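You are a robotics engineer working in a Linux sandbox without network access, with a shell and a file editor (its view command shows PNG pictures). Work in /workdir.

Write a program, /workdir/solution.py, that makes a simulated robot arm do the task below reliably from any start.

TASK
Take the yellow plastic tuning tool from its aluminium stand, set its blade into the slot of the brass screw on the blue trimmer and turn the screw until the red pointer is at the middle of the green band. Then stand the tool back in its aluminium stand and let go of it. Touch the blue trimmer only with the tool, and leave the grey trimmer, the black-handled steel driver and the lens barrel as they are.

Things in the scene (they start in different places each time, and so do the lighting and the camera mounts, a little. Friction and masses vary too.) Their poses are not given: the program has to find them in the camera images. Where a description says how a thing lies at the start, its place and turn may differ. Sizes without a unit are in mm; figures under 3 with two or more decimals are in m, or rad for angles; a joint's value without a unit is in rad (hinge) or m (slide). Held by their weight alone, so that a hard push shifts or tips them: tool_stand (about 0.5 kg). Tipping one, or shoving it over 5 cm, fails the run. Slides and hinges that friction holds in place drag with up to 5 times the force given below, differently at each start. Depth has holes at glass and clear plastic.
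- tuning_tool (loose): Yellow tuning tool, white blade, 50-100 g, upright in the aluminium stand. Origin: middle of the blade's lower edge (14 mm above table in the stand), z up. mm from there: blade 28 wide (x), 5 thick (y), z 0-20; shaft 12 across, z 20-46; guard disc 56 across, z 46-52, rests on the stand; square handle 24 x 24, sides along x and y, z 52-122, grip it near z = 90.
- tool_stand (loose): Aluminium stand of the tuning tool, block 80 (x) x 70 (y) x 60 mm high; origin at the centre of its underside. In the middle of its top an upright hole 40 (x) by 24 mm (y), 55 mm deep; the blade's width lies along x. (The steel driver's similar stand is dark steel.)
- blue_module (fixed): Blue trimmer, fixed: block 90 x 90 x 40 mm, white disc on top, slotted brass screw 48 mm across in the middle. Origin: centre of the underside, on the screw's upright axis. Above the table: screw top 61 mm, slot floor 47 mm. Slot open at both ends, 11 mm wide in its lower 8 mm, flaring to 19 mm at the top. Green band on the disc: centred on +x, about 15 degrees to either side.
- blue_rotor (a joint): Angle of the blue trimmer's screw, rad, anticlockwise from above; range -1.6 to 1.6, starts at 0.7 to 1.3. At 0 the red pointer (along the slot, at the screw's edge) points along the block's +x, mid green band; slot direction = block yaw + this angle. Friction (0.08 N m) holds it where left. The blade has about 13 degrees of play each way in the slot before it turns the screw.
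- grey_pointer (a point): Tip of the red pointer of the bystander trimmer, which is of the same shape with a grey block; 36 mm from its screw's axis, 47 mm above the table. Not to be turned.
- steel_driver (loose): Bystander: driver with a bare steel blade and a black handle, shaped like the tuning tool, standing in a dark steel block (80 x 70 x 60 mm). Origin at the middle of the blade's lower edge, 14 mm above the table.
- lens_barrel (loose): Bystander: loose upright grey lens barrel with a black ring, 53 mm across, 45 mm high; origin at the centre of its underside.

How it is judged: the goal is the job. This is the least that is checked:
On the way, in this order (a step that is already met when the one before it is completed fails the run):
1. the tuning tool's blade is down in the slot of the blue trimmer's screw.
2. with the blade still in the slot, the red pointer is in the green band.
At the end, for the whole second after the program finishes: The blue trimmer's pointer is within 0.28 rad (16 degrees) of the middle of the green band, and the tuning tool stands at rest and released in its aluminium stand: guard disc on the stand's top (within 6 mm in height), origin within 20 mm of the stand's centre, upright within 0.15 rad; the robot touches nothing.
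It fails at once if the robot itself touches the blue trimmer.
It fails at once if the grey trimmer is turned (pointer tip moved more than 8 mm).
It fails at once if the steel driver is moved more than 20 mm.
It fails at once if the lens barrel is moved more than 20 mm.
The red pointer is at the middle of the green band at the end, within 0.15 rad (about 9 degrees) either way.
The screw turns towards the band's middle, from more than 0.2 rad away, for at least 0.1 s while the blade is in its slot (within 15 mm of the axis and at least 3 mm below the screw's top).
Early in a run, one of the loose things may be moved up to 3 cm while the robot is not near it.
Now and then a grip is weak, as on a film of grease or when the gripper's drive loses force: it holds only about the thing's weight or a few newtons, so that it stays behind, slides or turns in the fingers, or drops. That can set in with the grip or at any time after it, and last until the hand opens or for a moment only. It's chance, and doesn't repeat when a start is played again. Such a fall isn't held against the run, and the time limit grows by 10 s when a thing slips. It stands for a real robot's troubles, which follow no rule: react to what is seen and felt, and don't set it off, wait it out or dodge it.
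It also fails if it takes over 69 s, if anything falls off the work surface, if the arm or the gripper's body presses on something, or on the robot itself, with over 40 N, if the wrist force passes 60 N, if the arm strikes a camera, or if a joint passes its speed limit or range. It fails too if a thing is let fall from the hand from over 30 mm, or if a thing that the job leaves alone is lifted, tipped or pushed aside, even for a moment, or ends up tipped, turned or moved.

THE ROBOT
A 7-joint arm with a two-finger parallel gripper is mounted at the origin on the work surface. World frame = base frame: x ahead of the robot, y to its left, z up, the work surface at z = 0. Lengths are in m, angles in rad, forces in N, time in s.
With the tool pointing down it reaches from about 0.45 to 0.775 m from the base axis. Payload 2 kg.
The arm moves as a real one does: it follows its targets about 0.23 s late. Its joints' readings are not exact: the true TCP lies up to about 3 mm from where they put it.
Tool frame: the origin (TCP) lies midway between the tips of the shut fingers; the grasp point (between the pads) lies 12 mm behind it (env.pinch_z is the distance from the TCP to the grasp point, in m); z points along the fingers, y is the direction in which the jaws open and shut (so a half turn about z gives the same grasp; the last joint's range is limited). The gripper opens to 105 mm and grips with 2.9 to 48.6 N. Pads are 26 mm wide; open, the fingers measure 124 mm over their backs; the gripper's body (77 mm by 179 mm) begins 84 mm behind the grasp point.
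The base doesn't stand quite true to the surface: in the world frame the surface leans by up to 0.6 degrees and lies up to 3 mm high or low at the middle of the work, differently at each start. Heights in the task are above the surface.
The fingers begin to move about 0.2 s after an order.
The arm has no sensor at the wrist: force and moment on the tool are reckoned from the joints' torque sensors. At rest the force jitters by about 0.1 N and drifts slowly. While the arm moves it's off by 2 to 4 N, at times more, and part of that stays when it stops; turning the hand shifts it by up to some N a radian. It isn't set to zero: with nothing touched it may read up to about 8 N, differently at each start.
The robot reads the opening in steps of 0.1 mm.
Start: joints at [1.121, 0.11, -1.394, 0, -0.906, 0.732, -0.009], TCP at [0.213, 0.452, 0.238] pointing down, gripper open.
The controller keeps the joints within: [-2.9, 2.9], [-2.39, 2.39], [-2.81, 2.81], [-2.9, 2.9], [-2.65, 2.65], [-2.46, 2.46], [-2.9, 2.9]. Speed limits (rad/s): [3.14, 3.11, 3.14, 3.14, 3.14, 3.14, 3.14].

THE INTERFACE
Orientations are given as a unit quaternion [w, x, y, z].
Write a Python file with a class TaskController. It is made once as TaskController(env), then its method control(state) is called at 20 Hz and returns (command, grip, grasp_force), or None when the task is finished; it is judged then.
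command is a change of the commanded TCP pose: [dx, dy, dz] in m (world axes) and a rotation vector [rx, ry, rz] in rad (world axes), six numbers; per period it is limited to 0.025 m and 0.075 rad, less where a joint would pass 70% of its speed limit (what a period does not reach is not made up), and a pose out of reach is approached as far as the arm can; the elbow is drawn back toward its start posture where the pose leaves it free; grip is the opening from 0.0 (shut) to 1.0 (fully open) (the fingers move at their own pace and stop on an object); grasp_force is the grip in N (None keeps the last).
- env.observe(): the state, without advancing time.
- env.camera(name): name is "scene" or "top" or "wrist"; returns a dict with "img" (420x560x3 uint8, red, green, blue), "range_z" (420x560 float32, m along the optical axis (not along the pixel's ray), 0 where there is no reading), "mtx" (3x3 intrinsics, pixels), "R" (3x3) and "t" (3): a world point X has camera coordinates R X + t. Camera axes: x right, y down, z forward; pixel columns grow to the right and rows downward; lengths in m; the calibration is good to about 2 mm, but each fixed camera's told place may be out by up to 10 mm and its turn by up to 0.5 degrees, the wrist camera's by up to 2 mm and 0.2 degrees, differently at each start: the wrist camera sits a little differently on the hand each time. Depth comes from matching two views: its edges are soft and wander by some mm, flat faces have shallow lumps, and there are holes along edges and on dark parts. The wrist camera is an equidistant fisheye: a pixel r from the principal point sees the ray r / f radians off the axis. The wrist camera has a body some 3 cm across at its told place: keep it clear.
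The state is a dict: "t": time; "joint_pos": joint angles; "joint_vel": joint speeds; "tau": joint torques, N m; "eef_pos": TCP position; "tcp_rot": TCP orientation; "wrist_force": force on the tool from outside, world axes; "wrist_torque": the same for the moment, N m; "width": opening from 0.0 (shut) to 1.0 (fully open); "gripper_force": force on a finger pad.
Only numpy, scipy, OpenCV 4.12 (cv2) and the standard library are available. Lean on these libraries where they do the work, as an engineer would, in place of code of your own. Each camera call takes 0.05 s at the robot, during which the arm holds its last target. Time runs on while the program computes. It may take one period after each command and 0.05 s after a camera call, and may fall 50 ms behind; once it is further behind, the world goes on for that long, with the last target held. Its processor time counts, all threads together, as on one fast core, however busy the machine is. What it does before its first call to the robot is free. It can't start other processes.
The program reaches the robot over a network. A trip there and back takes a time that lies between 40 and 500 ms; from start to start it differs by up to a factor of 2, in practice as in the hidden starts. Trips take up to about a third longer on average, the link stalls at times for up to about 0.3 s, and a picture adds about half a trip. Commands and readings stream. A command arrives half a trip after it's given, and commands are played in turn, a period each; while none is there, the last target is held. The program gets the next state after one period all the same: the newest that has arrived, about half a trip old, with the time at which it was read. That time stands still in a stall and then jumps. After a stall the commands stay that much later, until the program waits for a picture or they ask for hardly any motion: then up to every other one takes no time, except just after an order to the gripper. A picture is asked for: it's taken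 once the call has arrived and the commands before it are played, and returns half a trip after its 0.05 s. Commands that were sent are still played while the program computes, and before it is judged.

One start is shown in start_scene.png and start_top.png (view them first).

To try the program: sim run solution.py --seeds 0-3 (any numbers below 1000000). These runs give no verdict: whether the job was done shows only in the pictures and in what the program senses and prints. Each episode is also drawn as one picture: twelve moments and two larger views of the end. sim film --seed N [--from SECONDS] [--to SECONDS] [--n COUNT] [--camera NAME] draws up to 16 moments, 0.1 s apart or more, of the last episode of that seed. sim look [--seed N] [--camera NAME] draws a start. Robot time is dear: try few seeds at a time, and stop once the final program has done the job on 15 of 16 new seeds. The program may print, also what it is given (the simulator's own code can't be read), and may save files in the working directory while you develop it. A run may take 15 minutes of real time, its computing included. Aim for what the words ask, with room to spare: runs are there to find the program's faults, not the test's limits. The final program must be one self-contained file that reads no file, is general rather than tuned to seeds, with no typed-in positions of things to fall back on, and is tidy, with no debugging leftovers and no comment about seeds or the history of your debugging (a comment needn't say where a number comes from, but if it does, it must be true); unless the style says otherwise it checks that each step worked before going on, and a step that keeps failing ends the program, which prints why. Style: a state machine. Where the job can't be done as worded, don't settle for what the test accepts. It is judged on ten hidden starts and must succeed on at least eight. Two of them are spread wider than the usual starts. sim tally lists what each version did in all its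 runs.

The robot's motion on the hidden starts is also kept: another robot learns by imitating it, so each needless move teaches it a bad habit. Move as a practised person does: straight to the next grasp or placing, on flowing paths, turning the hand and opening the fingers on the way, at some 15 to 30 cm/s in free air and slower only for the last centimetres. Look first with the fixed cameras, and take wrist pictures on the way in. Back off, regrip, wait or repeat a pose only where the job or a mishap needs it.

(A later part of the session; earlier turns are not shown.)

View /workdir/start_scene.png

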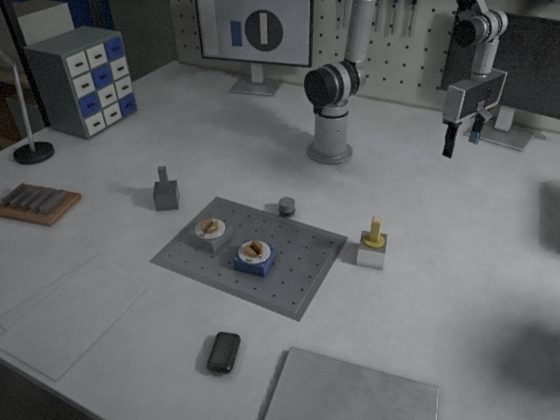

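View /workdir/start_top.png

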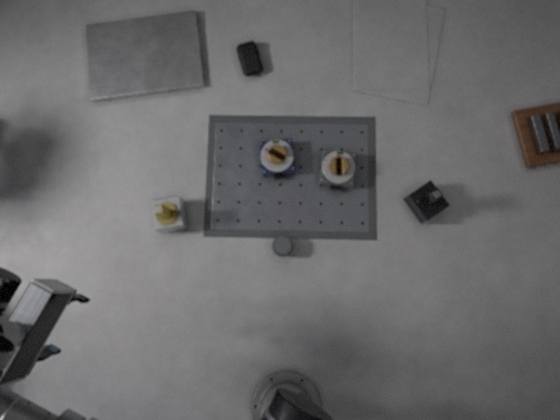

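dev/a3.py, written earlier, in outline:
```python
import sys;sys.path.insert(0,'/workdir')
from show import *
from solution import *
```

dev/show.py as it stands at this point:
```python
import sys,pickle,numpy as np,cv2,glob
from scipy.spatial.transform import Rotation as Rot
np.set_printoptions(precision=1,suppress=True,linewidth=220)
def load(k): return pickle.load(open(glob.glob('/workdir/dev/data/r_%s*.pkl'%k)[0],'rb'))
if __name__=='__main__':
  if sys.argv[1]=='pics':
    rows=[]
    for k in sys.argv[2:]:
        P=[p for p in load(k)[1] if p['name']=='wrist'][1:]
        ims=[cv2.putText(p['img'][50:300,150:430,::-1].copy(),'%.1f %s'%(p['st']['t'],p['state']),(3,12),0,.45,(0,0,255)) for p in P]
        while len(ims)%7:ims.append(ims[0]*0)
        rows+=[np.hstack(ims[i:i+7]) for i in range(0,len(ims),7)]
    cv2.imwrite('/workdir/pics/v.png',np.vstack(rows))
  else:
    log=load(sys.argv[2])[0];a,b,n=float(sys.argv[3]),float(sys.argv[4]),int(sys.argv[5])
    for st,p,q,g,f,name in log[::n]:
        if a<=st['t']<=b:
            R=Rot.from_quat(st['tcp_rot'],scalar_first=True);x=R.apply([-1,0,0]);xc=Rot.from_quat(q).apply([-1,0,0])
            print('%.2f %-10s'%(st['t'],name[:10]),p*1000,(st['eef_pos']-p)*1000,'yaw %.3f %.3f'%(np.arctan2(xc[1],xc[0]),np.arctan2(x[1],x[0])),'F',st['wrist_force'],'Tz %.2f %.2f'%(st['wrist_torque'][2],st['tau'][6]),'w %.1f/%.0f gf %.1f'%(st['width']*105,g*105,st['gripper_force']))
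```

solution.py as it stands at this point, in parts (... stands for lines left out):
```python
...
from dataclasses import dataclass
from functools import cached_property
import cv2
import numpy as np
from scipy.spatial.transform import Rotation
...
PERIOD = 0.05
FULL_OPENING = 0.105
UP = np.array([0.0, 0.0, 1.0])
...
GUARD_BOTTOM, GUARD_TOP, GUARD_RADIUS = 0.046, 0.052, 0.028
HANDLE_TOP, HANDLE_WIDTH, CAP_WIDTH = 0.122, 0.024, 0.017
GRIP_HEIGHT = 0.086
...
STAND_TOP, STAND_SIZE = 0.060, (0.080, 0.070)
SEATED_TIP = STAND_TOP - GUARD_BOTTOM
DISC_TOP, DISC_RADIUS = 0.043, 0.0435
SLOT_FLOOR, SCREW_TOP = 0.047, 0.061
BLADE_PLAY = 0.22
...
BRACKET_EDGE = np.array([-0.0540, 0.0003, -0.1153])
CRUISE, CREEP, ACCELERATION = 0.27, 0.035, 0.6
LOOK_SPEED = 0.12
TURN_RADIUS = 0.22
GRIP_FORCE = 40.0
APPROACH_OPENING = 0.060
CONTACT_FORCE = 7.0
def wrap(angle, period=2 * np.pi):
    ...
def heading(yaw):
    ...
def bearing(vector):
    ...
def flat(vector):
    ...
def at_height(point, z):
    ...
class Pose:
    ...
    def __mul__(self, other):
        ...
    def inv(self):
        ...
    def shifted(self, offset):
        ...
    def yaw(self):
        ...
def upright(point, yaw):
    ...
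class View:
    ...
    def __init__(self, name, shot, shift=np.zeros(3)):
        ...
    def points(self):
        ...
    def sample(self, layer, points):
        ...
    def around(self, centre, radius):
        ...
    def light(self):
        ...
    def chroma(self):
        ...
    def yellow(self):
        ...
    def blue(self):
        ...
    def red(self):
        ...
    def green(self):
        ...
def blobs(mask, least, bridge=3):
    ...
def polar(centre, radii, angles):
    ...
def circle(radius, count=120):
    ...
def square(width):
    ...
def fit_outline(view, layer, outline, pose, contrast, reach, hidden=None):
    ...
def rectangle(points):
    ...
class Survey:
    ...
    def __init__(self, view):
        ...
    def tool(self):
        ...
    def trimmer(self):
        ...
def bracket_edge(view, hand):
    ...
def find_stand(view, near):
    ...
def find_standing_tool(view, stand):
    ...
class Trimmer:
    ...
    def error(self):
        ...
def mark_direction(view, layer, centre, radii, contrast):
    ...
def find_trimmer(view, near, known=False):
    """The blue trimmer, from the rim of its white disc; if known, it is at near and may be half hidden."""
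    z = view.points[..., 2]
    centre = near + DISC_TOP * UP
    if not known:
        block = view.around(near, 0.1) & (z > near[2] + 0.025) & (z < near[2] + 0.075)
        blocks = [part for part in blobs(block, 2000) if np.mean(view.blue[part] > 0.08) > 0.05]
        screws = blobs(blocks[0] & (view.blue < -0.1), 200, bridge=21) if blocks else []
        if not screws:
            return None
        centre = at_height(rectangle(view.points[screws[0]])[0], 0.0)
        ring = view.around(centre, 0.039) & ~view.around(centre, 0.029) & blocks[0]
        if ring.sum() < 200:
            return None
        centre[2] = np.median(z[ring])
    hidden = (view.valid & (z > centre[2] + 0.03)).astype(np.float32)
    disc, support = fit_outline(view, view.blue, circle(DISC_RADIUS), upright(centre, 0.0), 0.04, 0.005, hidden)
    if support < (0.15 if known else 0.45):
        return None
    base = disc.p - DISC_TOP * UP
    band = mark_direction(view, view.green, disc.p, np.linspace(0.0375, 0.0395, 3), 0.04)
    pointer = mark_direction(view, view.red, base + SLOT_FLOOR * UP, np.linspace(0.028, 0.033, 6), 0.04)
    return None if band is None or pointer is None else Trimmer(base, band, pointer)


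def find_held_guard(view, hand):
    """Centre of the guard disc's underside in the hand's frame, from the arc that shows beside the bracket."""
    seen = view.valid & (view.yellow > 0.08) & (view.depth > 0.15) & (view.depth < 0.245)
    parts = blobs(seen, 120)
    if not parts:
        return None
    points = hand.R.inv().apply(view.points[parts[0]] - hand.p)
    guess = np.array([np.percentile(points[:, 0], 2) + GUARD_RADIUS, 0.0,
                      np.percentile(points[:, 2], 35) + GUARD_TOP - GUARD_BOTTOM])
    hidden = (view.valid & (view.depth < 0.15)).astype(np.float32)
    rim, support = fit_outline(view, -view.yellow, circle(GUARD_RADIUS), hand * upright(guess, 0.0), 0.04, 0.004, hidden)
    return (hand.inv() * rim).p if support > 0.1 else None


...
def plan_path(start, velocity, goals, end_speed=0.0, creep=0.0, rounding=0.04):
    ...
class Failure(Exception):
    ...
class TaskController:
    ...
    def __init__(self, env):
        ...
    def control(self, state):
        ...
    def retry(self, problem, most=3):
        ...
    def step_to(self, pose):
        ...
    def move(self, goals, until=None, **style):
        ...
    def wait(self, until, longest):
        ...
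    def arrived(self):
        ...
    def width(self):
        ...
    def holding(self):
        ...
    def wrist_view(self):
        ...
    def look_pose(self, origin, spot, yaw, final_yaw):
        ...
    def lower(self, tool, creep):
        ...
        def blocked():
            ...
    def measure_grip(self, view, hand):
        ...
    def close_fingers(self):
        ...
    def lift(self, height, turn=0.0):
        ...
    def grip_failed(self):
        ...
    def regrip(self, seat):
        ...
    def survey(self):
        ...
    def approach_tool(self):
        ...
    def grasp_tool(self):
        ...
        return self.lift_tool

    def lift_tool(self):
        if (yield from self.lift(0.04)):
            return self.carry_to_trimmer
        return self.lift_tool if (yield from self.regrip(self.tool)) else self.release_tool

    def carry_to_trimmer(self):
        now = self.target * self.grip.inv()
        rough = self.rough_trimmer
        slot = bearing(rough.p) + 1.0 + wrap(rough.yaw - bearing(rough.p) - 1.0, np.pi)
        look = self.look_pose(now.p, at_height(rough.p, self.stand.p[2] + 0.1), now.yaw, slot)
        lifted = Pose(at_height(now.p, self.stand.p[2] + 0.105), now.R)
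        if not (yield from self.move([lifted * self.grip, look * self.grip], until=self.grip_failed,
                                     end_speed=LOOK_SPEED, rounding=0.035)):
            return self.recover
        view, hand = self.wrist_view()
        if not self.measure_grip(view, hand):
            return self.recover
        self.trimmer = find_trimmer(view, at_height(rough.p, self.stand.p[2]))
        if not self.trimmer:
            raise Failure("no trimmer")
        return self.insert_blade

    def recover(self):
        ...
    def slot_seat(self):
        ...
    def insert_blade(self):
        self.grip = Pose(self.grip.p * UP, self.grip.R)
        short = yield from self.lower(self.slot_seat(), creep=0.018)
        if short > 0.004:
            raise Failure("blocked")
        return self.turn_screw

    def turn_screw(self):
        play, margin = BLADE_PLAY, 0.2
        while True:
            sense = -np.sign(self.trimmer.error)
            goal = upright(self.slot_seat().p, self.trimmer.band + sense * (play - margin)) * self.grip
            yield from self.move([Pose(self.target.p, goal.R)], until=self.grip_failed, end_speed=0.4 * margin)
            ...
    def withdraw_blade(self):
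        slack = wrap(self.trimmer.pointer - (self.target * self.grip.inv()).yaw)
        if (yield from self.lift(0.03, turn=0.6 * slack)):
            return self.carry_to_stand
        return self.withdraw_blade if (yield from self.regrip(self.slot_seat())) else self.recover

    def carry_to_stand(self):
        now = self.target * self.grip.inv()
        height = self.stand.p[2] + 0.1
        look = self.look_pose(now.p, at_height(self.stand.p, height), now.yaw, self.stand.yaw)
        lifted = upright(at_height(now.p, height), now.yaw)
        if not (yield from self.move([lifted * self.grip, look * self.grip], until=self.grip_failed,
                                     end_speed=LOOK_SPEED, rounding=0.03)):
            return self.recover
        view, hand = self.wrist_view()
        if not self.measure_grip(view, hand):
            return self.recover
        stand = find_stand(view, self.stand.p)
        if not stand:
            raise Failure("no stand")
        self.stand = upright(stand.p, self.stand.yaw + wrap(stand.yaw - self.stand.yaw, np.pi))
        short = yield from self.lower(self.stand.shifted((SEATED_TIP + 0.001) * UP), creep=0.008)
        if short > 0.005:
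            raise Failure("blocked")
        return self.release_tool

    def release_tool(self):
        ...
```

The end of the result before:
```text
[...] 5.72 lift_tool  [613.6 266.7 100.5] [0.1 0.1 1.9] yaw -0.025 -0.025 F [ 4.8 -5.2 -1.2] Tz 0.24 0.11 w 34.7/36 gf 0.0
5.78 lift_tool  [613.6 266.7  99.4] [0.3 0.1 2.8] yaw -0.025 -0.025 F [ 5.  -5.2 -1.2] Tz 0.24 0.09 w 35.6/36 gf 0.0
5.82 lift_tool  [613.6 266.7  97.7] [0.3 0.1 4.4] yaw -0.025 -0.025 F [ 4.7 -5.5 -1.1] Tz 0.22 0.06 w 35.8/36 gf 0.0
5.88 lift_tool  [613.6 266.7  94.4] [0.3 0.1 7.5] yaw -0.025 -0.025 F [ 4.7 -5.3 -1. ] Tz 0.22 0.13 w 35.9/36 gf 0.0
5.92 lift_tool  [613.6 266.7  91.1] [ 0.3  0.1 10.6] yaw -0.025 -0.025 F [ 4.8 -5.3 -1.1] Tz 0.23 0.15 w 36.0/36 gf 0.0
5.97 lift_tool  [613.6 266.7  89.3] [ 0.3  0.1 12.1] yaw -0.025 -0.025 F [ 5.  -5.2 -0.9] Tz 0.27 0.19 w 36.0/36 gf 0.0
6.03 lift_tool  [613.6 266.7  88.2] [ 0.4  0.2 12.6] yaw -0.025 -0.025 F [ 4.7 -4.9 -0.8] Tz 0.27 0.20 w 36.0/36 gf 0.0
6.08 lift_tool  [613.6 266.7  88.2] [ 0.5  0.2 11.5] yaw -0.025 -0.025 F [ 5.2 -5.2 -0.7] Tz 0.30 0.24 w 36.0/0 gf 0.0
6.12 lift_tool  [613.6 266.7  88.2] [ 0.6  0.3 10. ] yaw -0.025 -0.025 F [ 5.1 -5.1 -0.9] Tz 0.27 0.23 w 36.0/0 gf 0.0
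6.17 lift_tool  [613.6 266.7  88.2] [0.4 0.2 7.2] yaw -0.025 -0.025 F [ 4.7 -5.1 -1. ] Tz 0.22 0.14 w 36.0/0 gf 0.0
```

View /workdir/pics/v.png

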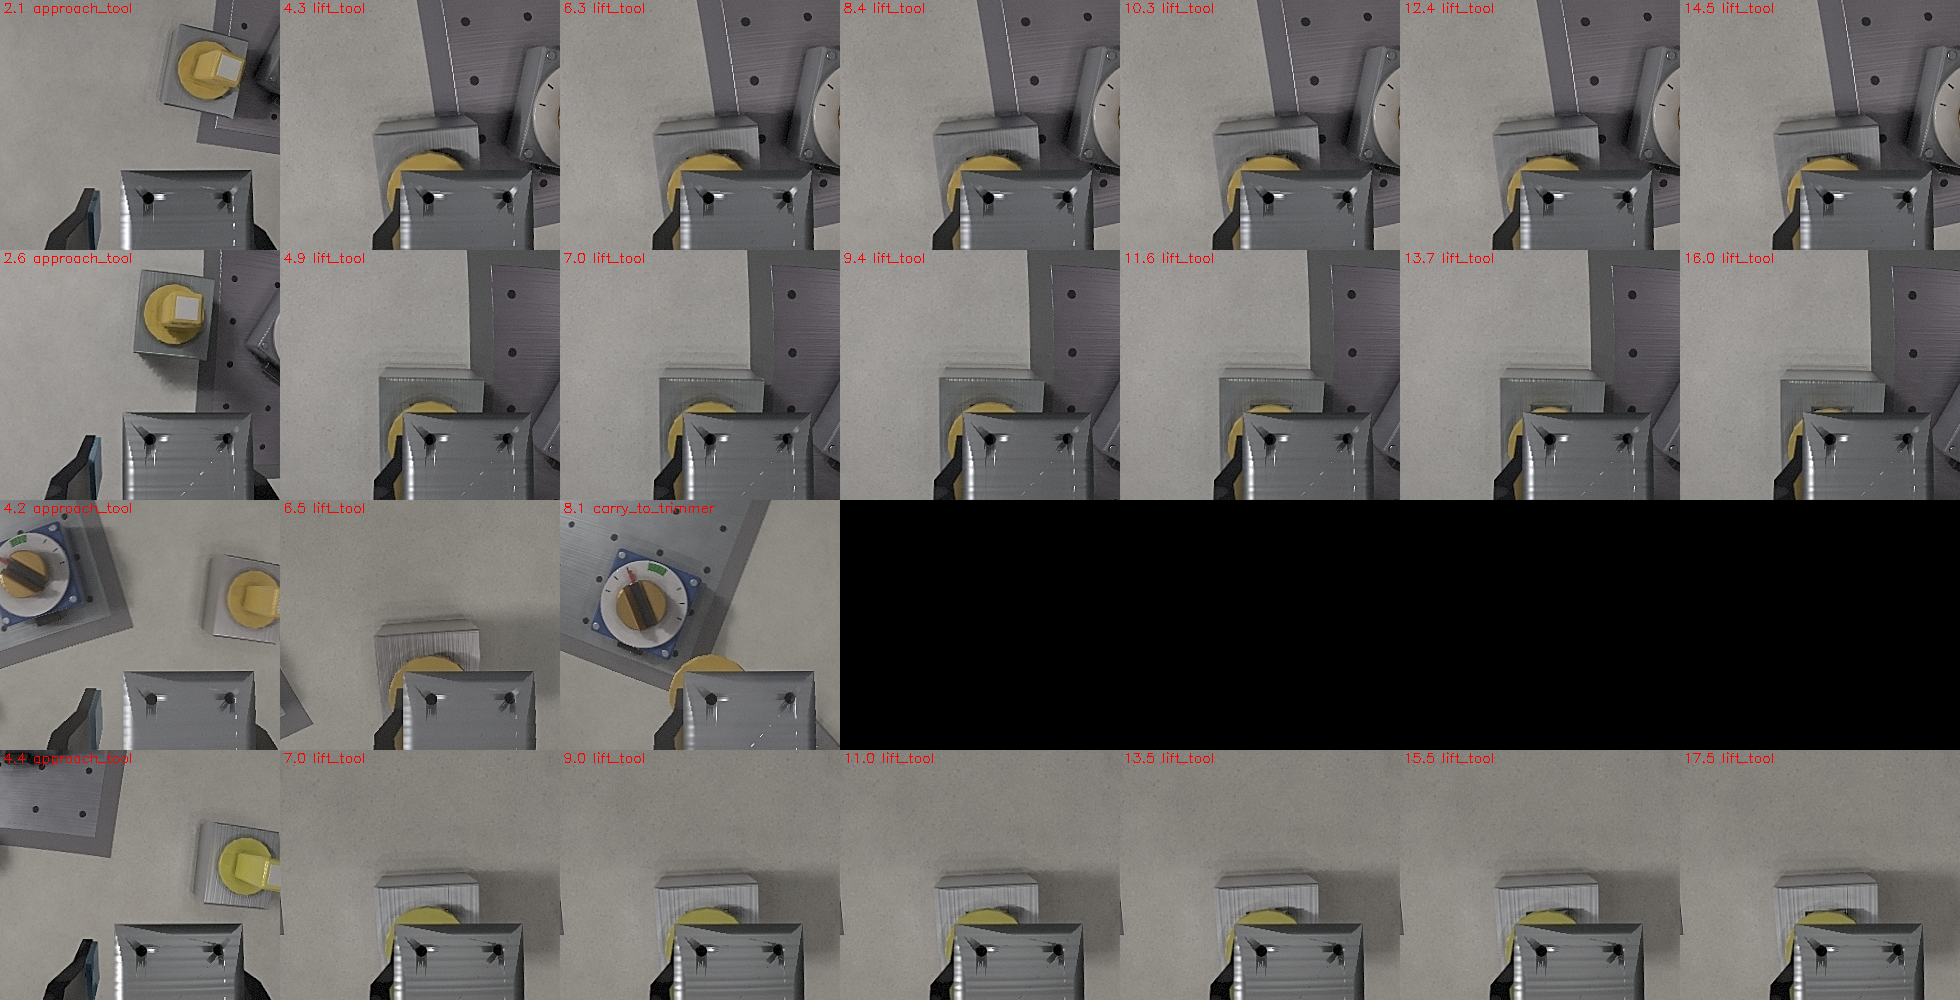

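```bash
cd /workdir; cat > dev/a4.py <<'E'
from a3 import *
ims=[]
for k in ['215285933','215285463','215302265','215312533','215313323']:
    for n,(s,v,h) in enumerate(views(k)):
        if n==2 or (n==3 and k in('215302265','215313323')):
            sl=(slice(160,300),slice(230,370));d=cv2.applyColorMap(np.clip((v.depth-.18)/.07*255,0,255).astype('u1'),cv2.COLORMAP_TURBO);d[~v.valid]=0
            y=cv2.cvtColor(np.clip(v.yellow*1000,0,255).astype('u1'),cv2.COLOR_GRAY2BGR)
            ims.append(np.vstack([s['img'][sl][...,::-1],d[sl],y[sl]]));print(k,h.p*1000)
cv2.imwrite('pics/v.png',cv2.resize(np.hstack(ims),None,fx=2,fy=2,interpolation=cv2.INTER_NEAREST))
s,v,h=list(views('215302265'))[3]
cv2.imwrite('pics/w.png',np.hstack([s['img'][...,::-1],cv2.applyColorMap(np.clip(v.blue*600+128,0,255).astype('u1'),cv2.COLORMAP_TURBO)]))
print((v.blue[70:170:4,225]*100).round(),(v.blue[115,180:280:3]*100).round())
E
python3 dev/a4.py
```

View /workdir/pics/v.png

View /workdir/pics/w.png

```text
215285933 [497.5 242.   92.1]
215285463 [611.7 265.9  93.1]
215302265 [ 419.6 -351.6   95.1]
215302265 [ 480.6 -220.5  182. ]
215312533 [ 434.9 -360.9   93.5]
215313323 [488.3 329.1  92.4]
215313323 [600.5  57.7 179.7]
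[  2.   2.   2.   2.   2.   2.   2.   2.   6.  15.  12.   1.   0.  -1.  -4.  -9.  -4.  -1.  -2.  -3.  -6.  -8. -12. -17. -23.] [ 2.  2.  2.  2.  2.  2.  2.  5. 13. 14. 13.  8.  2.  1.  0.  0.  0.  0.  0.  1.  0.  1.  1.  2.  2.  8.  7.  6.  4.  3.  2.  2.  2.  2.]
```

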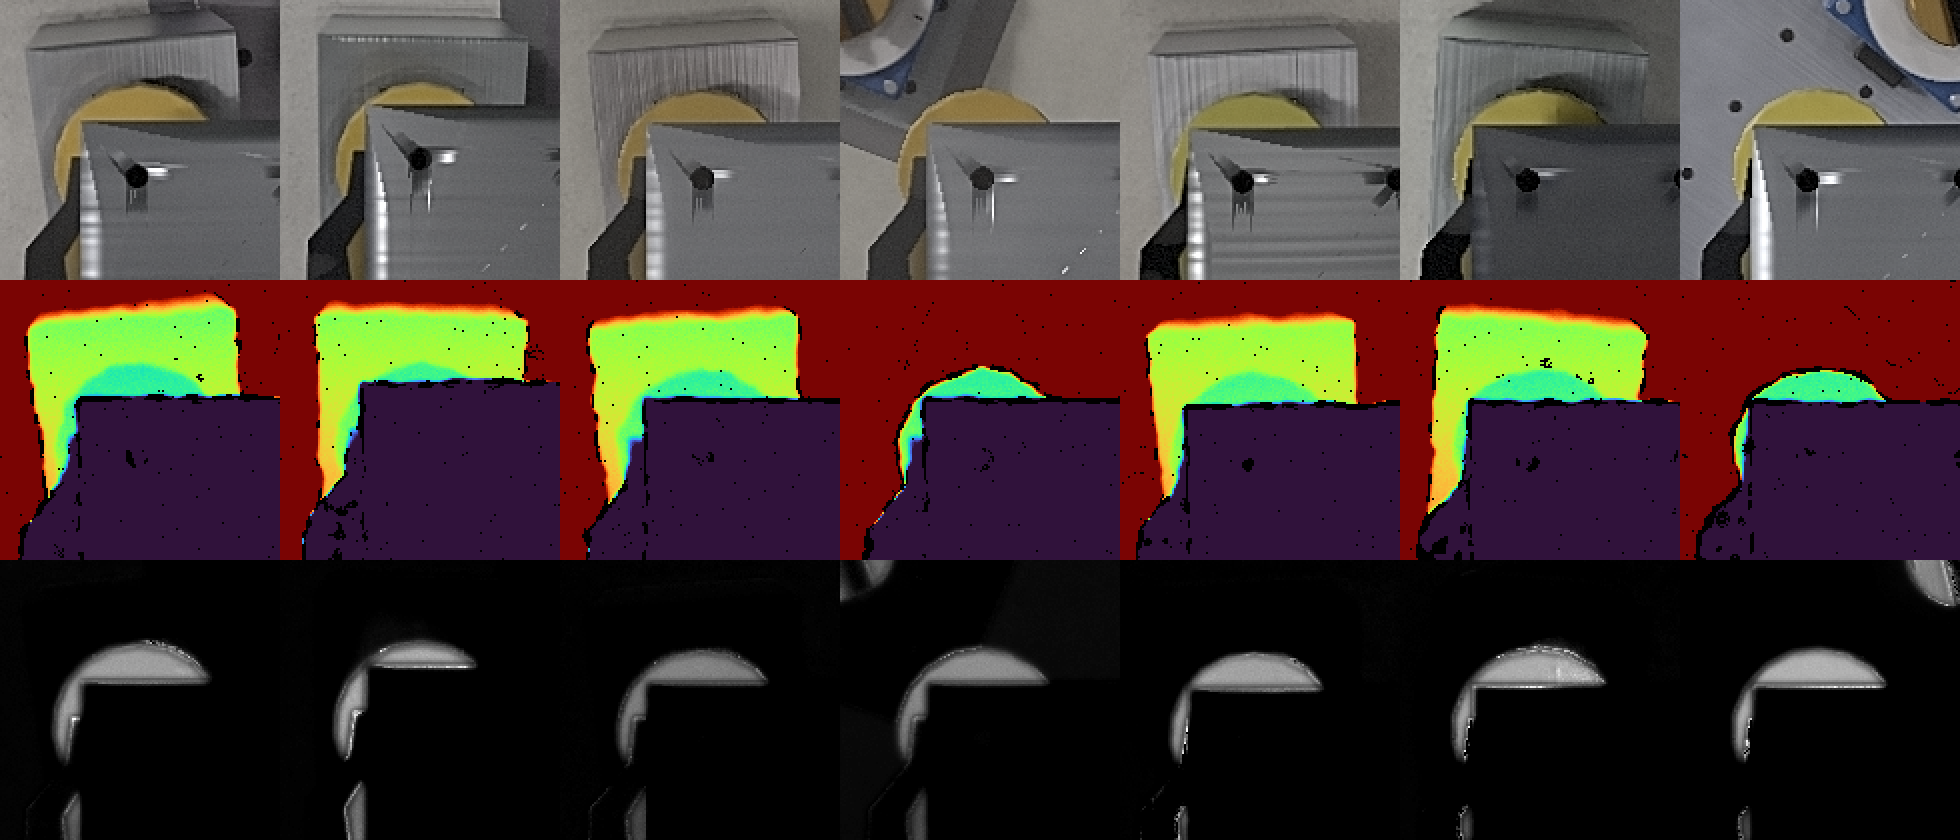

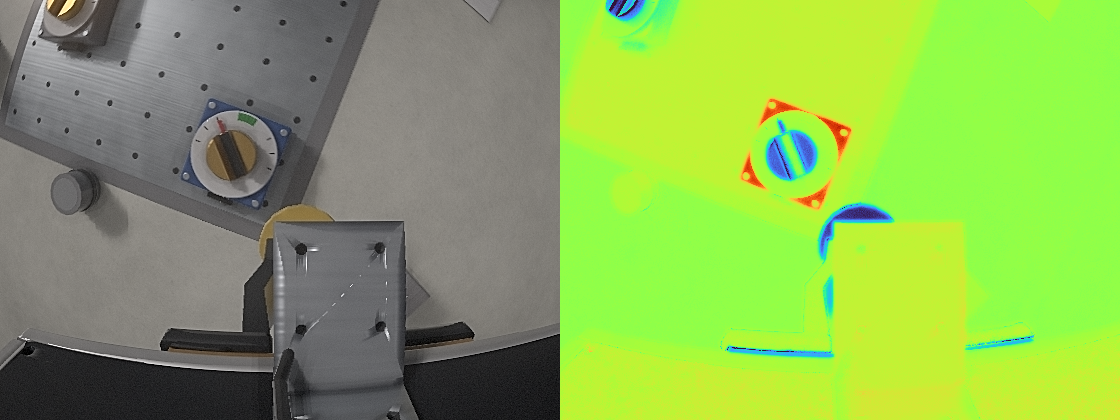

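```bash
cd /workdir; cat > dev/a5.py <<'E'
from a3 import *
import solution as S
k='215302265'
s,v,h=list(views(k))[3]
r=Survey(View('top',load(k)[1][1])).trimmer();print(r.p*1000,r.yaw)
f=S.fit_outline
def g(*a):
    o=f(*a);print('fit',a[3].p*1000,o[0].p*1000,o[1]);return o
S.fit_outline=g
m=S.mark_direction
def g2(*a):
    o=m(*a);print('mark',o);return o
S.mark_direction=g2
print(find_trimmer(v,r.p))
E
python3 dev/a5.py
```

```text
[ 519.4 -140.6    0. ] 0.7853981633974484
fit [ 507.2 -145.5   43.3] [ 505.5 -147.2   43.3] 0.35833333333333334
None
```

```bash
cd /workdir; python3 - <<'E'
s=open('solution.py').read()
def rep(a,b):
    global s
    assert a in s,a
    s=s.replace(a,b)
rep("fit_outline(view, view.blue, circle(DISC_RADIUS), upright(centre, 0.0), 0.04, 0.005, hidden)","fit_outline(view, -view.chroma[0], circle(DISC_RADIUS), upright(centre, 0.0), 0.06, 0.004, hidden)")
rep("np.mean(view.blue[part] > 0.08) > 0.05","np.mean(view.blue[part] > 0.06) > 0.04")
rep("(view.blue < -0.1), 200, bridge=21)","(view.blue < -0.07) & (view.red < 0.03), 200, bridge=21)")
rep('''    seen = view.valid & (view.yellow > 0.08) & (view.depth > 0.15) & (view.depth < 0.245)
    parts = blobs(seen, 120)
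''','''    below = hand.p + hand.R.apply([0.0, 0.0, 0.03])
    seen = view.around(below, 0.055) & (view.yellow > 0.06) & (view.depth > 0.15) & (view.depth < 0.245)
    parts = blobs(seen, 80)
''')
rep("if (yield from self.lift(0.04)):","if (yield from self.lift(0.07)):")
rep("self.lift(0.03, turn","self.lift(0.045, turn")
rep("self.stand.p[2] + 0.105), now.R)","self.stand.p[2] + 0.11), now.R)")
rep("self.stand.p[2] + 0.1), now.yaw","self.stand.p[2] + 0.105), now.yaw")
rep("height = self.stand.p[2] + 0.1\n","height = self.stand.p[2] + 0.11\n")
open('solution.py','w').write(s)
E
cat > dev/reg.py <<'E'
from a3 import *
import os
keys=sys.argv[1:] or [os.path.basename(f)[2:-4] for f in sorted(glob.glob('dev/data/r_*.pkl'))]
for k in keys:
    log,pics,err=load(k);sv=Survey(View('top',pics[1]));a,b=sv.tool(),sv.trimmer();tr=None
    gf=[(round(l[0]['t'],2),round(l[0]['gripper_force'],1)) for l in log if l[3]==0 and abs(l[0]['width']*105-24)<1 and l[0]['gripper_force']<30]
    print(k,err*1000,a.p[:2]*1000,round(a.yaw,2),b.p[:2]*1000,round(b.yaw,2),gf[:8])
    for s,v,h in list(views(k))[1:]:
        g=find_held_guard(v,h);o=''
        if s['state']=='carry_to_trimmer': tr=find_trimmer(v,b.p);o=tr and (tr.base*1000,'%.3f %.3f'%(tr.band,tr.pointer))
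        if s['state']=='turn_screw': t=find_trimmer(v,tr.base,True);o=t and (t.base*1000,'%.3f %.3f'%(t.band,t.pointer))
        print('   %-18s'%s['state'],None if g is None else g*1000,o)
E
python3 dev/reg.py
```

```text
215123509 [-0.1  0.8  1.1] [531.2 403.9] 0.26 [562.2 103.5] 0.61 []
   approach_tool      None 
   carry_to_trimmer   [ 0.5  1.  29.8] (array([555.7, 105.4,   5.3]), '-0.484 0.610')
   turn_screw         [ 0.3  0.6 29.8] (array([555.4, 104.1,   5.3]), '-0.469 -0.080')
   turn_screw         [ 0.4  0.6 29.8] (array([556. , 104.4,   5.3]), '-0.484 -0.478')
   carry_to_stand     [ 0.6  0.9 29.7] 
   release_tool       None 
215124810 [ 0.  -1.2  0.3] [ 499.9 -397.8] -0.11 [641.9 -67.5] 1.48 [(5.87, 0.0)]
   approach_tool      None 
   carry_to_trimmer   [ 3.3  0.4 29.7] (array([646.1, -83.8,  -1.8]), '0.236 1.533')
   turn_screw         [ 3.1  0.6 29.9] (array([647.3, -83.4,  -1.8]), '0.239 0.623')
   turn_screw         [ 3.   0.5 29.8] (array([647.5, -82.8,  -1.8]), '0.240 0.128')
   turn_screw         [ 3.1  0.9 29.8] (array([647.4, -83. ,  -1.8]), '0.236 0.130')
   turn_screw         [ 3.2  0.8 29.8] (array([647.3, -83.1,  -1.8]), '0.237 0.131')
   turn_screw         [ 3.1  0.7 29.8] (array([647.3, -83.2,  -1.8]), '0.238 0.132')
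   turn_screw         [ 3.1  0.8 29.8] (array([647.2, -83.3,  -1.8]), '0.238 0.172')
215128366 [-0.7  0.4 -0.4] [ 491.5 -290.3] -0.02 [656.   75.1] 0.7 []
   approach_tool      None 
   approach_tool      None 
   carry_to_trimmer   [ 1.9  0.9 29.7] (array([644.7,  73.7,  -1.2]), '-0.051 0.699')
   turn_screw         [ 1.8  0.5 29.6] (array([645.7,  72.9,  -1.2]), '-0.059 0.349')
   turn_screw         [ 1.7  0.3 29.5] (array([646. ,  73.3,  -1.2]), '-0.056 -0.061')
   carry_to_stand     [ 1.9  0.7 29.7] 
   release_tool       None 
215285463 [ 1.9  0.1 -1.3] [603.8 258.2] -0.04 [ 588.5 -119.2] 0.79 []
   approach_tool      None 
   lift_tool          [ 2.5  0.4 29.7] 
   lift_tool          [ 2.1  0.3 26.2] 
   lift_tool          [ 2.5  0.3 27.2] 
   lift_tool          [ 3.2  0.1 23. ] 
   lift_tool          None 
   lift_tool          None 
215285933 [ 0.9 -0.2  0.6] [492.3 228.2] 0.02 [ 600.  -176.5] 1.31 [(7.74, 0.5), (13.93, 1.3)]
   approach_tool      None 
   lift_tool          [ 1.5  0.4 29.4] 
   lift_tool          [ 2.2  0.4 29. ] 
   lift_tool          [ 3.   0.4 28.9] 
   lift_tool          [ 3.6  0.4 29.1] 
   lift_tool          [ 4.4  0.4 29.2] 
   lift_tool          [ 4.9  0.4 29.1] 
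215287728 [ 1.2 -0.4 -1.7] [ 612.9 -256.7] -0.06 [604.9  31.3] 0.52 []
   approach_tool      None 
   lift_tool          [ 2.9  0.2 29.8] 
   lift_tool          [ 3.8  0.1 29.2] 
   lift_tool          None 
   lift_tool          None 
   lift_tool          [ 3.1 -0.7 16.1] 
   lift_tool          None 
215290869 [0.6 0.2 1. ] [ 493.9 -306. ] -0.43 [476. 177.] 1.22 [(5.97, 9.5), (6.17, 1.8), (6.22, 1.8), (6.28, 1.8), (6.32, 1.8), (14.83, 24.2)]
   approach_tool      None 
   lift_tool          [ 3.7  0.2 29.2] 
   lift_tool          [ 2.9  0.1 29. ] 
   lift_tool          [ 3.8  0.1 28.9] 
   lift_tool          [ 4.4  0.1 28.8] 
   lift_tool          [ 5.3  0.1 28.6] 
   lift_tool          [ 5.8  0.  27.8] 
215302265 [0.6 0.3 0.5] [ 425.7 -338.3] -0.35 [ 519.4 -140.6] 0.79 []
   approach_tool      None 
   lift_tool          [ 3.3 -0.1 29.8] 
   carry_to_trimmer   [ 2.7 -0.1 29.8] (array([ 506.1, -145.6,    0.3]), '-0.009 0.731')
215303959 [ 0.6 -1.1 -0.1] [455.7 152.7] -0.17 [ 480.6 -139.1] 0.96 [(12.17, 0.6)]
   approach_tool      None 
   lift_tool          [ 2.7  0.1 29.6] 
   lift_tool          [ 3.7  0.  29.2] 
   lift_tool          [ 4.4  0.1 29.3] 
   lift_tool          [ 5.   0.1 29.2] 
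   lift_tool          [ 5.2  0.1 29.1] 
   lift_tool          [ 6.1  0.2 29.3] 
215312533 [-0.4 -1.6 -1.2] [ 431.4 -352.9] 0.11 [589. 120.] 1.22 []
   approach_tool      None 
   lift_tool          [ 3.1  0.6 29.7] 
   lift_tool          [ 3.9  0.6 29.3] 
   lift_tool          [ 4.5  0.7 29.3] 
   lift_tool          [ 5.1  0.5 29.2] 
   lift_tool          [ 5.6  0.7 29.1] 
   lift_tool          [ 5.9  0.5 29.2] 
215313323 [ 0.3 -1.2 -0. ] [483.2 316.1] -0.28 [684.4  26.4] 0.96 []
   approach_tool      None 
   lift_tool          [ 2.7 -0.  29.9] 
   carry_to_trimmer   [ 2.4 -0.1 29.8] (array([682.4,  29.9,  -1.4]), '-0.037 0.943')
   turn_screw         [ 2.7 -0.1 30. ] (array([681.3,  30.3,  -1.4]), '-0.038 0.350')
   turn_screw         [ 2.8 -0.1 30. ] (array([681.2,  30.8,  -1.4]), '-0.056 -0.033')
   withdraw_blade     [ 2.8 -0.1 29.9] 
   carry_to_stand     [ 2.6 -0.2 29.8] 
   release_tool       None
```

```bash
cd /workdir; python3 dev/show.py log 215290869 5.7 7.9 1; cat > dev/a6.py <<'E'
from a3 import *
import os
for k in [os.path.basename(f)[2:-4] for f in sorted(glob.glob('dev/data/r_*.pkl'))]:
    log,pics,err=load(k);a=Survey(View('top',pics[1])).tool();V=list(views(k))
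    s,v,h=V[1];st=find_stand(v,a.p);t=find_standing_tool(v,st)
    P=v.points[:215][v.valid[:215]&(abs(v.points[:215,:,2]-st.p[2])<.006)];H=h.R.inv().apply(P-h.p);x=np.linalg.lstsq(np.c_[H[:,:2],np.ones(len(H))],H[:,2],rcond=None)[0]
    gd,sup=fit_outline(v,-v.yellow,circle(.028),upright(at_height(t.p,st.p[2]+.063),0),.04,.004)
    def rad(v,c,ang):
        rr=np.arange(.022,.034,.0001);pr=v.sample(v.yellow*v.light,polar(c,rr,ang));lv=(pr[:,:20].mean(1)+pr[:,-20:].mean(1))/2
        return np.array([rr[np.argmax(p<l)] for p,l in zip(pr,lv)])*1000
    r=rad(v,gd.p,np.linspace(0,6.28,40))
    s2,v2,h2=[x for x in V if x[0]['state'] in('lift_tool','carry_to_trimmer')][0];g=find_held_guard(v2,h2)
    r2=rad(v2,h2.p+h2.R.apply(g),h2.yaw+np.pi+np.linspace(-.5,1.3,8))
    print(k,'slope',x[:2]*1000,'R',np.median(r).round(1),'cap-guard',(t.p-gd.p)[:2]*1000,'cap-stand',(t.p-st.p)[:2]*1000,'held',g*1000,r2,'world',(h2.p+h2.R.apply(g)-t.p)*1000)
E
python3 dev/a6.py
```

```text
5.73 grasp_tool [ 504.3 -316.9   88.8] [0.3 0.1 1.1] yaw -0.350 -0.350 F [ 0.  -3.3  1.4] Tz -0.35 -0.63 w 25.6/0 gf 0.3
5.78 lift_tool  [ 504.3 -316.9   90.1] [ 0.4  0.1 -0.2] yaw -0.350 -0.350 F [ 0.4 -1.7  2.8] Tz -0.34 -0.59 w 23.8/0 gf 40.0
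5.83 lift_tool  [ 504.3 -316.9   91.8] [ 0.3  0.1 -1.8] yaw -0.350 -0.350 F [ 0.5 -1.6  3.2] Tz -0.34 -0.60 w 23.8/0 gf 40.0
5.88 lift_tool  [ 504.3 -316.9   95.2] [ 0.4  0.1 -5.3] yaw -0.350 -0.350 F [ 0.4 -1.7  2.9] Tz -0.34 -0.58 w 23.8/0 gf 40.0
5.93 lift_tool  [ 504.3 -316.9  100.2] [  0.4   0.  -10.2] yaw -0.350 -0.350 F [ 0.5 -2.5  2.6] Tz -0.34 -0.59 w 23.8/0 gf 40.0
5.97 lift_tool  [ 504.3 -316.9   98.6] [ 0.4  0.  -8.7] yaw -0.350 -0.350 F [ 0.2 -2.1  1.9] Tz -0.33 -0.60 w 23.9/0 gf 9.5
6.17 lift_tool  [ 504.3 -316.9   95.2] [-0.1  0.4 -5.2] yaw -0.350 -0.350 F [ 0.8 -2.1  0.4] Tz -0.35 -0.59 w 23.9/0 gf 1.8
6.22 lift_tool  [ 504.3 -316.9   91.8] [-1.1  1.  -1. ] yaw -0.350 -0.350 F [ 0.6 -1.9  0.2] Tz -0.34 -0.59 w 23.9/0 gf 1.8
6.28 lift_tool  [ 504.3 -316.9   90. ] [-1.3  1.1  2.4] yaw -0.350 -0.350 F [ 0.4 -1.7  0.6] Tz -0.30 -0.56 w 23.9/0 gf 1.8
6.32 lift_tool  [ 504.3 -316.9   88.8] [-0.9  0.9  5. ] yaw -0.350 -0.350 F [ 0.8 -1.2  0.7] Tz -0.29 -0.56 w 23.9/0 gf 1.8
6.38 lift_tool  [ 504.3 -316.9   88.8] [-0.3  0.5  6.6] yaw -0.350 -0.350 F [ 0.8 -1.4  0.6] Tz -0.27 -0.58 w 23.9/36 gf 1.8
6.42 lift_tool  [ 504.3 -316.9   88.8] [-0.2  0.4  6.7] yaw -0.350 -0.350 F [ 0.4 -1.4  0.7] Tz -0.29 -0.56 w 23.9/36 gf 1.8
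6.47 lift_tool  [ 504.3 -316.9   88.8] [-0.3  0.5  6.7] yaw -0.350 -0.350 F [ 0.5 -1.5  0.4] Tz -0.29 -0.60 w 23.9/36 gf 1.8
6.53 lift_tool  [ 504.3 -316.9   88.8] [-0.1  0.3  6.7] yaw -0.350 -0.350 F [-0.1 -1.4  0.2] Tz -0.28 -0.54 w 23.9/36 gf 1.8
6.58 lift_tool  [ 504.3 -316.9   88.8] [ 0.7 -0.2  6.7] yaw -0.350 -0.350 F [ 0.4 -1.3  0.2] Tz -0.27 -0.50 w 23.9/36 gf 1.8
6.62 lift_tool  [ 504.3 -316.9   88.8] [ 1.1 -0.4  6.5] yaw -0.350 -0.350 F [ 0.8 -1.6  0.5] Tz -0.31 -0.57 w 23.9/36 gf 1.8
6.67 lift_tool  [ 504.3 -316.9   88.8] [ 0.9 -0.3  5.9] yaw -0.350 -0.350 F [ 0.6 -1.5  0.3] Tz -0.28 -0.55 w 25.9/36 gf 0.0
6.72 lift_tool  [ 504.3 -316.9   88.8] [ 0.6 -0.1  5.2] yaw -0.350 -0.350 F [ 0.8 -1.4  0.1] Tz -0.32 -0.57 w 31.7/36 gf 0.0
6.78 lift_tool  [ 504.3 -316.9   88.8] [ 0.6 -0.1  4.5] yaw -0.350 -0.350 F [ 0.9 -1.5  0.3] Tz -0.32 -0.61 w 34.5/36 gf 0.0
6.83 lift_tool  [ 504.3 -316.9   88.8] [ 0.5 -0.1  3.8] yaw -0.350 -0.350 F [ 1.  -1.4  0.1] Tz -0.31 -0.56 w 35.5/36 gf 0.0
6.88 lift_tool  [ 504.3 -316.9   88.8] [0.4 0.  3. ] yaw -0.350 -0.350 F [ 1.1 -1.4  0.3] Tz -0.31 -0.57 w 35.8/0 gf 0.0
6.92 lift_tool  [ 504.3 -316.9   88.8] [0.3 0.1 2.3] yaw -0.350 -0.350 F [ 1.  -1.4  0.4] Tz -0.32 -0.60 w 35.9/0 gf 0.0
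6.97 lift_tool  [ 504.3 -316.9   88.8] [0.2 0.1 1.9] yaw -0.350 -0.350 F [ 1.1 -1.4  0.3] Tz -0.33 -0.58 w 36.0/0 gf 0.0
7.03 lift_tool  [ 504.3 -316.9   88.8] [0.2 0.2 1.5] yaw -0.350 -0.350 F [ 0.9 -1.4  0.4] Tz -0.30 -0.57 w 36.0/0 gf 0.0
7.08 lift_tool  [ 504.3 -316.9   88.8] [0.1 0.2 1.2] yaw -0.350 -0.350 F [ 0.8 -1.4  0.3] Tz -0.28 -0.65 w 36.0/0 gf 0.0
7.13 lift_tool  [ 504.3 -316.9   88.8] [0.1 0.2 1. ] yaw -0.350 -0.350 F [ 0.8 -1.5  0.4] Tz -0.30 -0.58 w 36.0/0 gf 0.0
7.17 lift_tool  [ 504.3 -316.9   88.8] [0.1 0.2 1. ] yaw -0.350 -0.350 F [ 0.8 -1.6  0.5] Tz -0.31 -0.59 w 34.7/0 gf 0.0
7.22 lift_tool  [ 504.3 -316.9   88.8] [0.1 0.2 0.9] yaw -0.350 -0.350 F [ 0.8 -1.5  0.5] Tz -0.31 -0.59 w 27.7/0 gf 0.0
7.28 lift_tool  [ 504.3 -316.9   90.1] [ 0.1  0.2 -0.4] yaw -0.350 -0.350 F [ 0.8 -1.3  1.8] Tz -0.30 -0.58 w 23.8/0 gf 40.0
7.32 lift_tool  [ 504.3 -316.9   91.8] [ 0.1  0.2 -2.1] yaw -0.350 -0.350 F [ 0.6 -1.1  2.1] Tz -0.30 -0.61 w 23.8/0 gf 40.0
7.38 lift_tool  [ 504.3 -316.9   95.2] [ 0.2  0.2 -5.6] yaw -0.350 -0.350 F [ 0.7 -1.2  1.9] Tz -0.31 -0.61 w 23.8/0 gf 40.0
7.42 lift_tool  [ 504.3 -316.9  100.2] [  0.1   0.2 -10.5] yaw -0.350 -0.350 F [ 0.7 -1.1  1.7] Tz -0.32 -0.59 w 23.8/0 gf 40.0
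7.47 lift_tool  [ 504.3 -316.9  106.6] [  0.1   0.2 -16.9] yaw -0.350 -0.350 F [ 0.7 -1.2  1.7] Tz -0.31 -0.61 w 23.8/0 gf 40.0
7.53 lift_tool  [ 504.3 -316.9  114.4] [  0.1   0.2 -24.7] yaw -0.350 -0.350 F [ 0.8 -1.2  1.8] Tz -0.32 -0.60 w 23.8/0 gf 40.0
7.58 lift_tool  [ 504.3 -316.9  122.3] [  0.1   0.2 -32.6] yaw -0.350 -0.350 F [ 0.8 -1.2  1.8] Tz -0.32 -0.61 w 23.8/0 gf 40.0
7.62 lift_tool  [ 504.3 -316.9  128.8] [  0.1   0.2 -39.2] yaw -0.350 -0.350 F [ 1.1 -1.4  1.6] Tz -0.31 -0.62 w 23.8/0 gf 40.0
7.67 lift_tool  [ 504.3 -316.9  130.9] [ -0.6   0.7 -40.9] yaw -0.350 -0.349 F [ 1.3 -1.4 -1.3] Tz -0.28 -0.50 w 23.8/0 gf 40.0
7.86 lift_tool  [ 504.3 -316.9  129.5] [ -0.6   0.7 -18. ] yaw -0.350 -0.349 F [ 1.  -0.6 -0.3] Tz -0.19 -0.40 w 23.8/0 gf 40.0
215123509 slope [-5.7 -0.4] R 27.8 cap-guard [-0.3  0.7] cap-stand [ 0.6 -0.9] held [ 0.5  1.  29.8] [27.8 27.8 28.3 28.5 28.2 28.  28.  28. ] world [ -37.3 -241.4  135.1]
215124810 slope [-15.1   0.9] R 28.4 cap-guard [1.  0.3] cap-stand [ 0.8 -1.6] held [ 3.3  0.4 29.7] [27.9 28.1 28.3 28.  27.8 28.9 22.  22. ] world [102.2 270.1 135.7]
215128366 slope [-4.5 -4.4] R 28.2 cap-guard [ 0.2 -0.2] cap-stand [ 0.9 -2.1] held [ 1.9  0.9 29.7] [27.8 28.1 28.2 28.2 27.8 27.8 28.4 27.9] world [114.3 298.1 134.9]
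215285463 slope [-2.7 -1.6] R 28.1 cap-guard [0.2 0.2] cap-stand [-0.5  1.9] held [ 2.5  0.4 29.7] [22.  28.5 28.5 28.8 22.  22.  28.1 28.2] world [-4.7 -0.5 49.7]
215285933 slope [11.3  1.5] R 28.0 cap-guard [-0.7  1. ] cap-stand [-0.1  2. ] held [ 1.5  0.4 29.4] [28.2 28.1 28.2 28.1 28.1 29.1 28.8 28.1] world [-4.  -0.6 50.8]
215287728 slope [-13.7   3.5] R 27.9 cap-guard [0.8 0.8] cap-stand [ 3.2 -1.1] held [ 2.9  0.2 29.8] [28.9 28.4 28.1 28.2 22.  22.  28.8 28.2] world [-5.   1.5 49.4]
215290869 slope [-13.7   2.8] R 28.2 cap-guard [1.3 0.9] cap-stand [-0.1  3.2] held [ 3.7  0.2 29.2] [28.2 28.1 28.4 28.1 27.9 22.  28.2 28.5] world [-3.   1.4 46.3]
215302265 slope [-9.9  7.4] R 28.1 cap-guard [0.8 0.7] cap-stand [ 1.4 -2. ] held [ 3.3 -0.1 29.8] [28.2 28.2 28.1 28.2 28.3 22.  28.3 28.3] world [-5.2  3.7 50.4]
215303959 slope [-0.2  0.5] R 28.1 cap-guard [-0.2  0.6] cap-stand [1.8 0.9] held [ 2.7  0.1 29.6] [28.7 28.1 28.2 28.1 28.  22.  22.  28.8] world [-5.3 -0.1 51.2]
215312533 slope [-9.8 -6.2] R 28.2 cap-guard [1.  0.4] cap-stand [ 3.  -1.7] held [ 3.1  0.6 29.7] [28.  28.2 28.1 28.2 28.  28.7 22.  22. ] world [-5.5  3.  50.2]
215313323 slope [-1.8  8.5] R 28.1 cap-guard [0.3 0.9] cap-stand [1.5 0.9] held [ 2.7 -0.  29.9] [28.2 28.1 28.2 28.2 28.  29.1 22.  28.8] world [-4.9 -1.3 49.8]
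```

```bash
cd /workdir; cat > dev/a7.py <<'E'
from a3 import *
import os
np.set_printoptions(precision=3)
AX=np.array([[0,0,1],[0,1,0],[0,-1,0],[0,0,1],[0,-1,0],[0,1,0],[0,0,1.]])
L=np.array([[0,.012,.2706],[0,0,.3553],[0,0,.3862],[0,-.0075,0],[0,0,.1134],[0,0,.3268],[0,0,0]])
def fk(q):
    R=np.eye(3);p=np.zeros(3);O=[];A=[]
    for a,l,x in zip(AX,L,q):
        O.append(p);A.append(R@a);R=R@cv2.Rodrigues(a*x)[0];p=p+R@l
    O=np.array(O);A=np.array(A);return p,R,np.r_[np.cross(A,p-O).T,A.T]
log,_=pickle.load(open(sorted(glob.glob('dev/data/p1_*.pkl'))[1],'rb'));q0=log[0][0]['joint_pos']
for i in [0,60,95,165,205,250,280,284,312,316,356]:
    q=log[i][0]['joint_pos'];p,R,J=fk(q);n=np.linalg.svd(J)[2][-1];n*=np.sign(n[4]);print(i,abs(p-log[i][0]['eef_pos']).max().round(4),q,n,(n@(q-q0)).round(3))
for k in [os.path.basename(f)[2:-4] for f in sorted(glob.glob('dev/data/r_*.pkl'))]:
    V=list(views(k));s,v,h=V[1];r,g,b=v.chroma;hue=(r-g)/(r-b+1e-6);z=v.points[...,2];a=Survey(View('top',load(k)[1][1])).tool()
    m=v.around(a.p,.06)&(v.yellow>.06);o=[]
    for s,v,h in V[1:]:
        r,g,b=v.chroma;hh=(r-g)/(r-b+1e-6);mm=(v.yellow>.06)&~v.around(a.p,.08)&(v.depth>.13)&(abs(v.points[...,2]-.055)<.01)&~v.around(h.p,.04)
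        o+=list(hh[mm])
    print(k,'tool',np.percentile(hue[m],[2,50,98]),'brass',np.percentile(o,[2,10,50,98]) if o else None,len(o))
E
python3 dev/a7.py
```

```text
0 0.0001 [ 1.121  0.111 -1.395  0.    -0.906  0.732 -0.009] [ 0.    -0.153 -0.286 -0.     0.732  0.599 -0.   ] 0.0
60 0.0001 [ 0.687  0.468 -1.084  0.    -0.772  0.816  0.687] [ 0.    -0.142 -0.323 -0.     0.746  0.565 -0.   ] -0.003
95 0.0001 [ 0.667  0.523 -1.079 -0.001 -0.743  0.796  0.667] [-0.    -0.138 -0.321 -0.     0.747  0.565  0.   ] 0.0
165 0.0001 [ 0.109  0.183 -1.447  0.001 -0.85   0.66  -0.891] [ 0.    -0.145 -0.278  0.     0.735  0.601 -0.   ] 0.002
205 0.0001 [ 0.179  0.306 -1.433  0.001 -0.787  0.615 -0.821] [ 0.    -0.136 -0.278  0.     0.739  0.598 -0.   ] 0.002
250 0.0001 [ 0.18   0.306 -1.433  0.001 -0.787  0.614  0.18 ] [ 0.    -0.136 -0.278  0.     0.739  0.598 -0.   ] 0.002
280 0.0001 [-0.222  0.143 -1.475  0.515 -0.917  0.717 -0.216] [ 0.049 -0.154 -0.261  0.002  0.729  0.611 -0.01 ] -0.064
284 0.0001 [-0.262  0.137 -1.48   0.564 -0.933  0.737 -0.246] [ 0.053 -0.156 -0.258  0.001  0.728  0.613 -0.011] -0.068
312 0.0001 [ 0.716 -0.16  -1.844 -0.67  -0.868  0.471  0.839] [-0.084 -0.161 -0.217 -0.002  0.724  0.628 -0.031] 0.014
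316 0.0001 [ 0.785 -0.131 -1.866 -0.761 -0.878  0.493  0.931] [-0.09  -0.164 -0.209 -0.008  0.724  0.63  -0.034] 0.013
356 0.0001 [ 0.157  0.321 -1.186  0.097 -1.053  1.075  0.19 ] [ 0.008 -0.174 -0.318 -0.004  0.727  0.583 -0.007] -0.019
215123509 tool [0.118 0.133 0.182] brass [0.335 0.348 0.369 0.529] 8540
215124810 tool [0.044 0.094 0.123] brass [0.413 0.422 0.441 0.581] 11004
215128366 tool [0.205 0.222 0.242] brass [0.371 0.376 0.396 0.517] 12554
215285463 tool [0.209 0.238 0.257] brass [0.343 0.35  0.37  0.493] 14831
215285933 tool [0.248 0.267 0.303] brass [0.354 0.362 0.381 0.486] 16737
215287728 tool [0.196 0.216 0.269] brass [0.192 0.303 0.343 0.504] 20145
215290869 tool [0.166 0.185 0.213] brass [0.327 0.338 0.372 0.551] 14126
215302265 tool [0.26  0.282 0.323] brass [0.22  0.358 0.38  0.514] 3810
215303959 tool [0.156 0.176 0.194] brass [0.324 0.344 0.359 0.462] 14879
215312533 tool [0.01  0.042 0.06 ] brass [0.348 0.354 0.378 0.581] 9363
215313323 tool [0.05  0.127 0.144] brass [0.353 0.359 0.375 0.5  ] 7375
```

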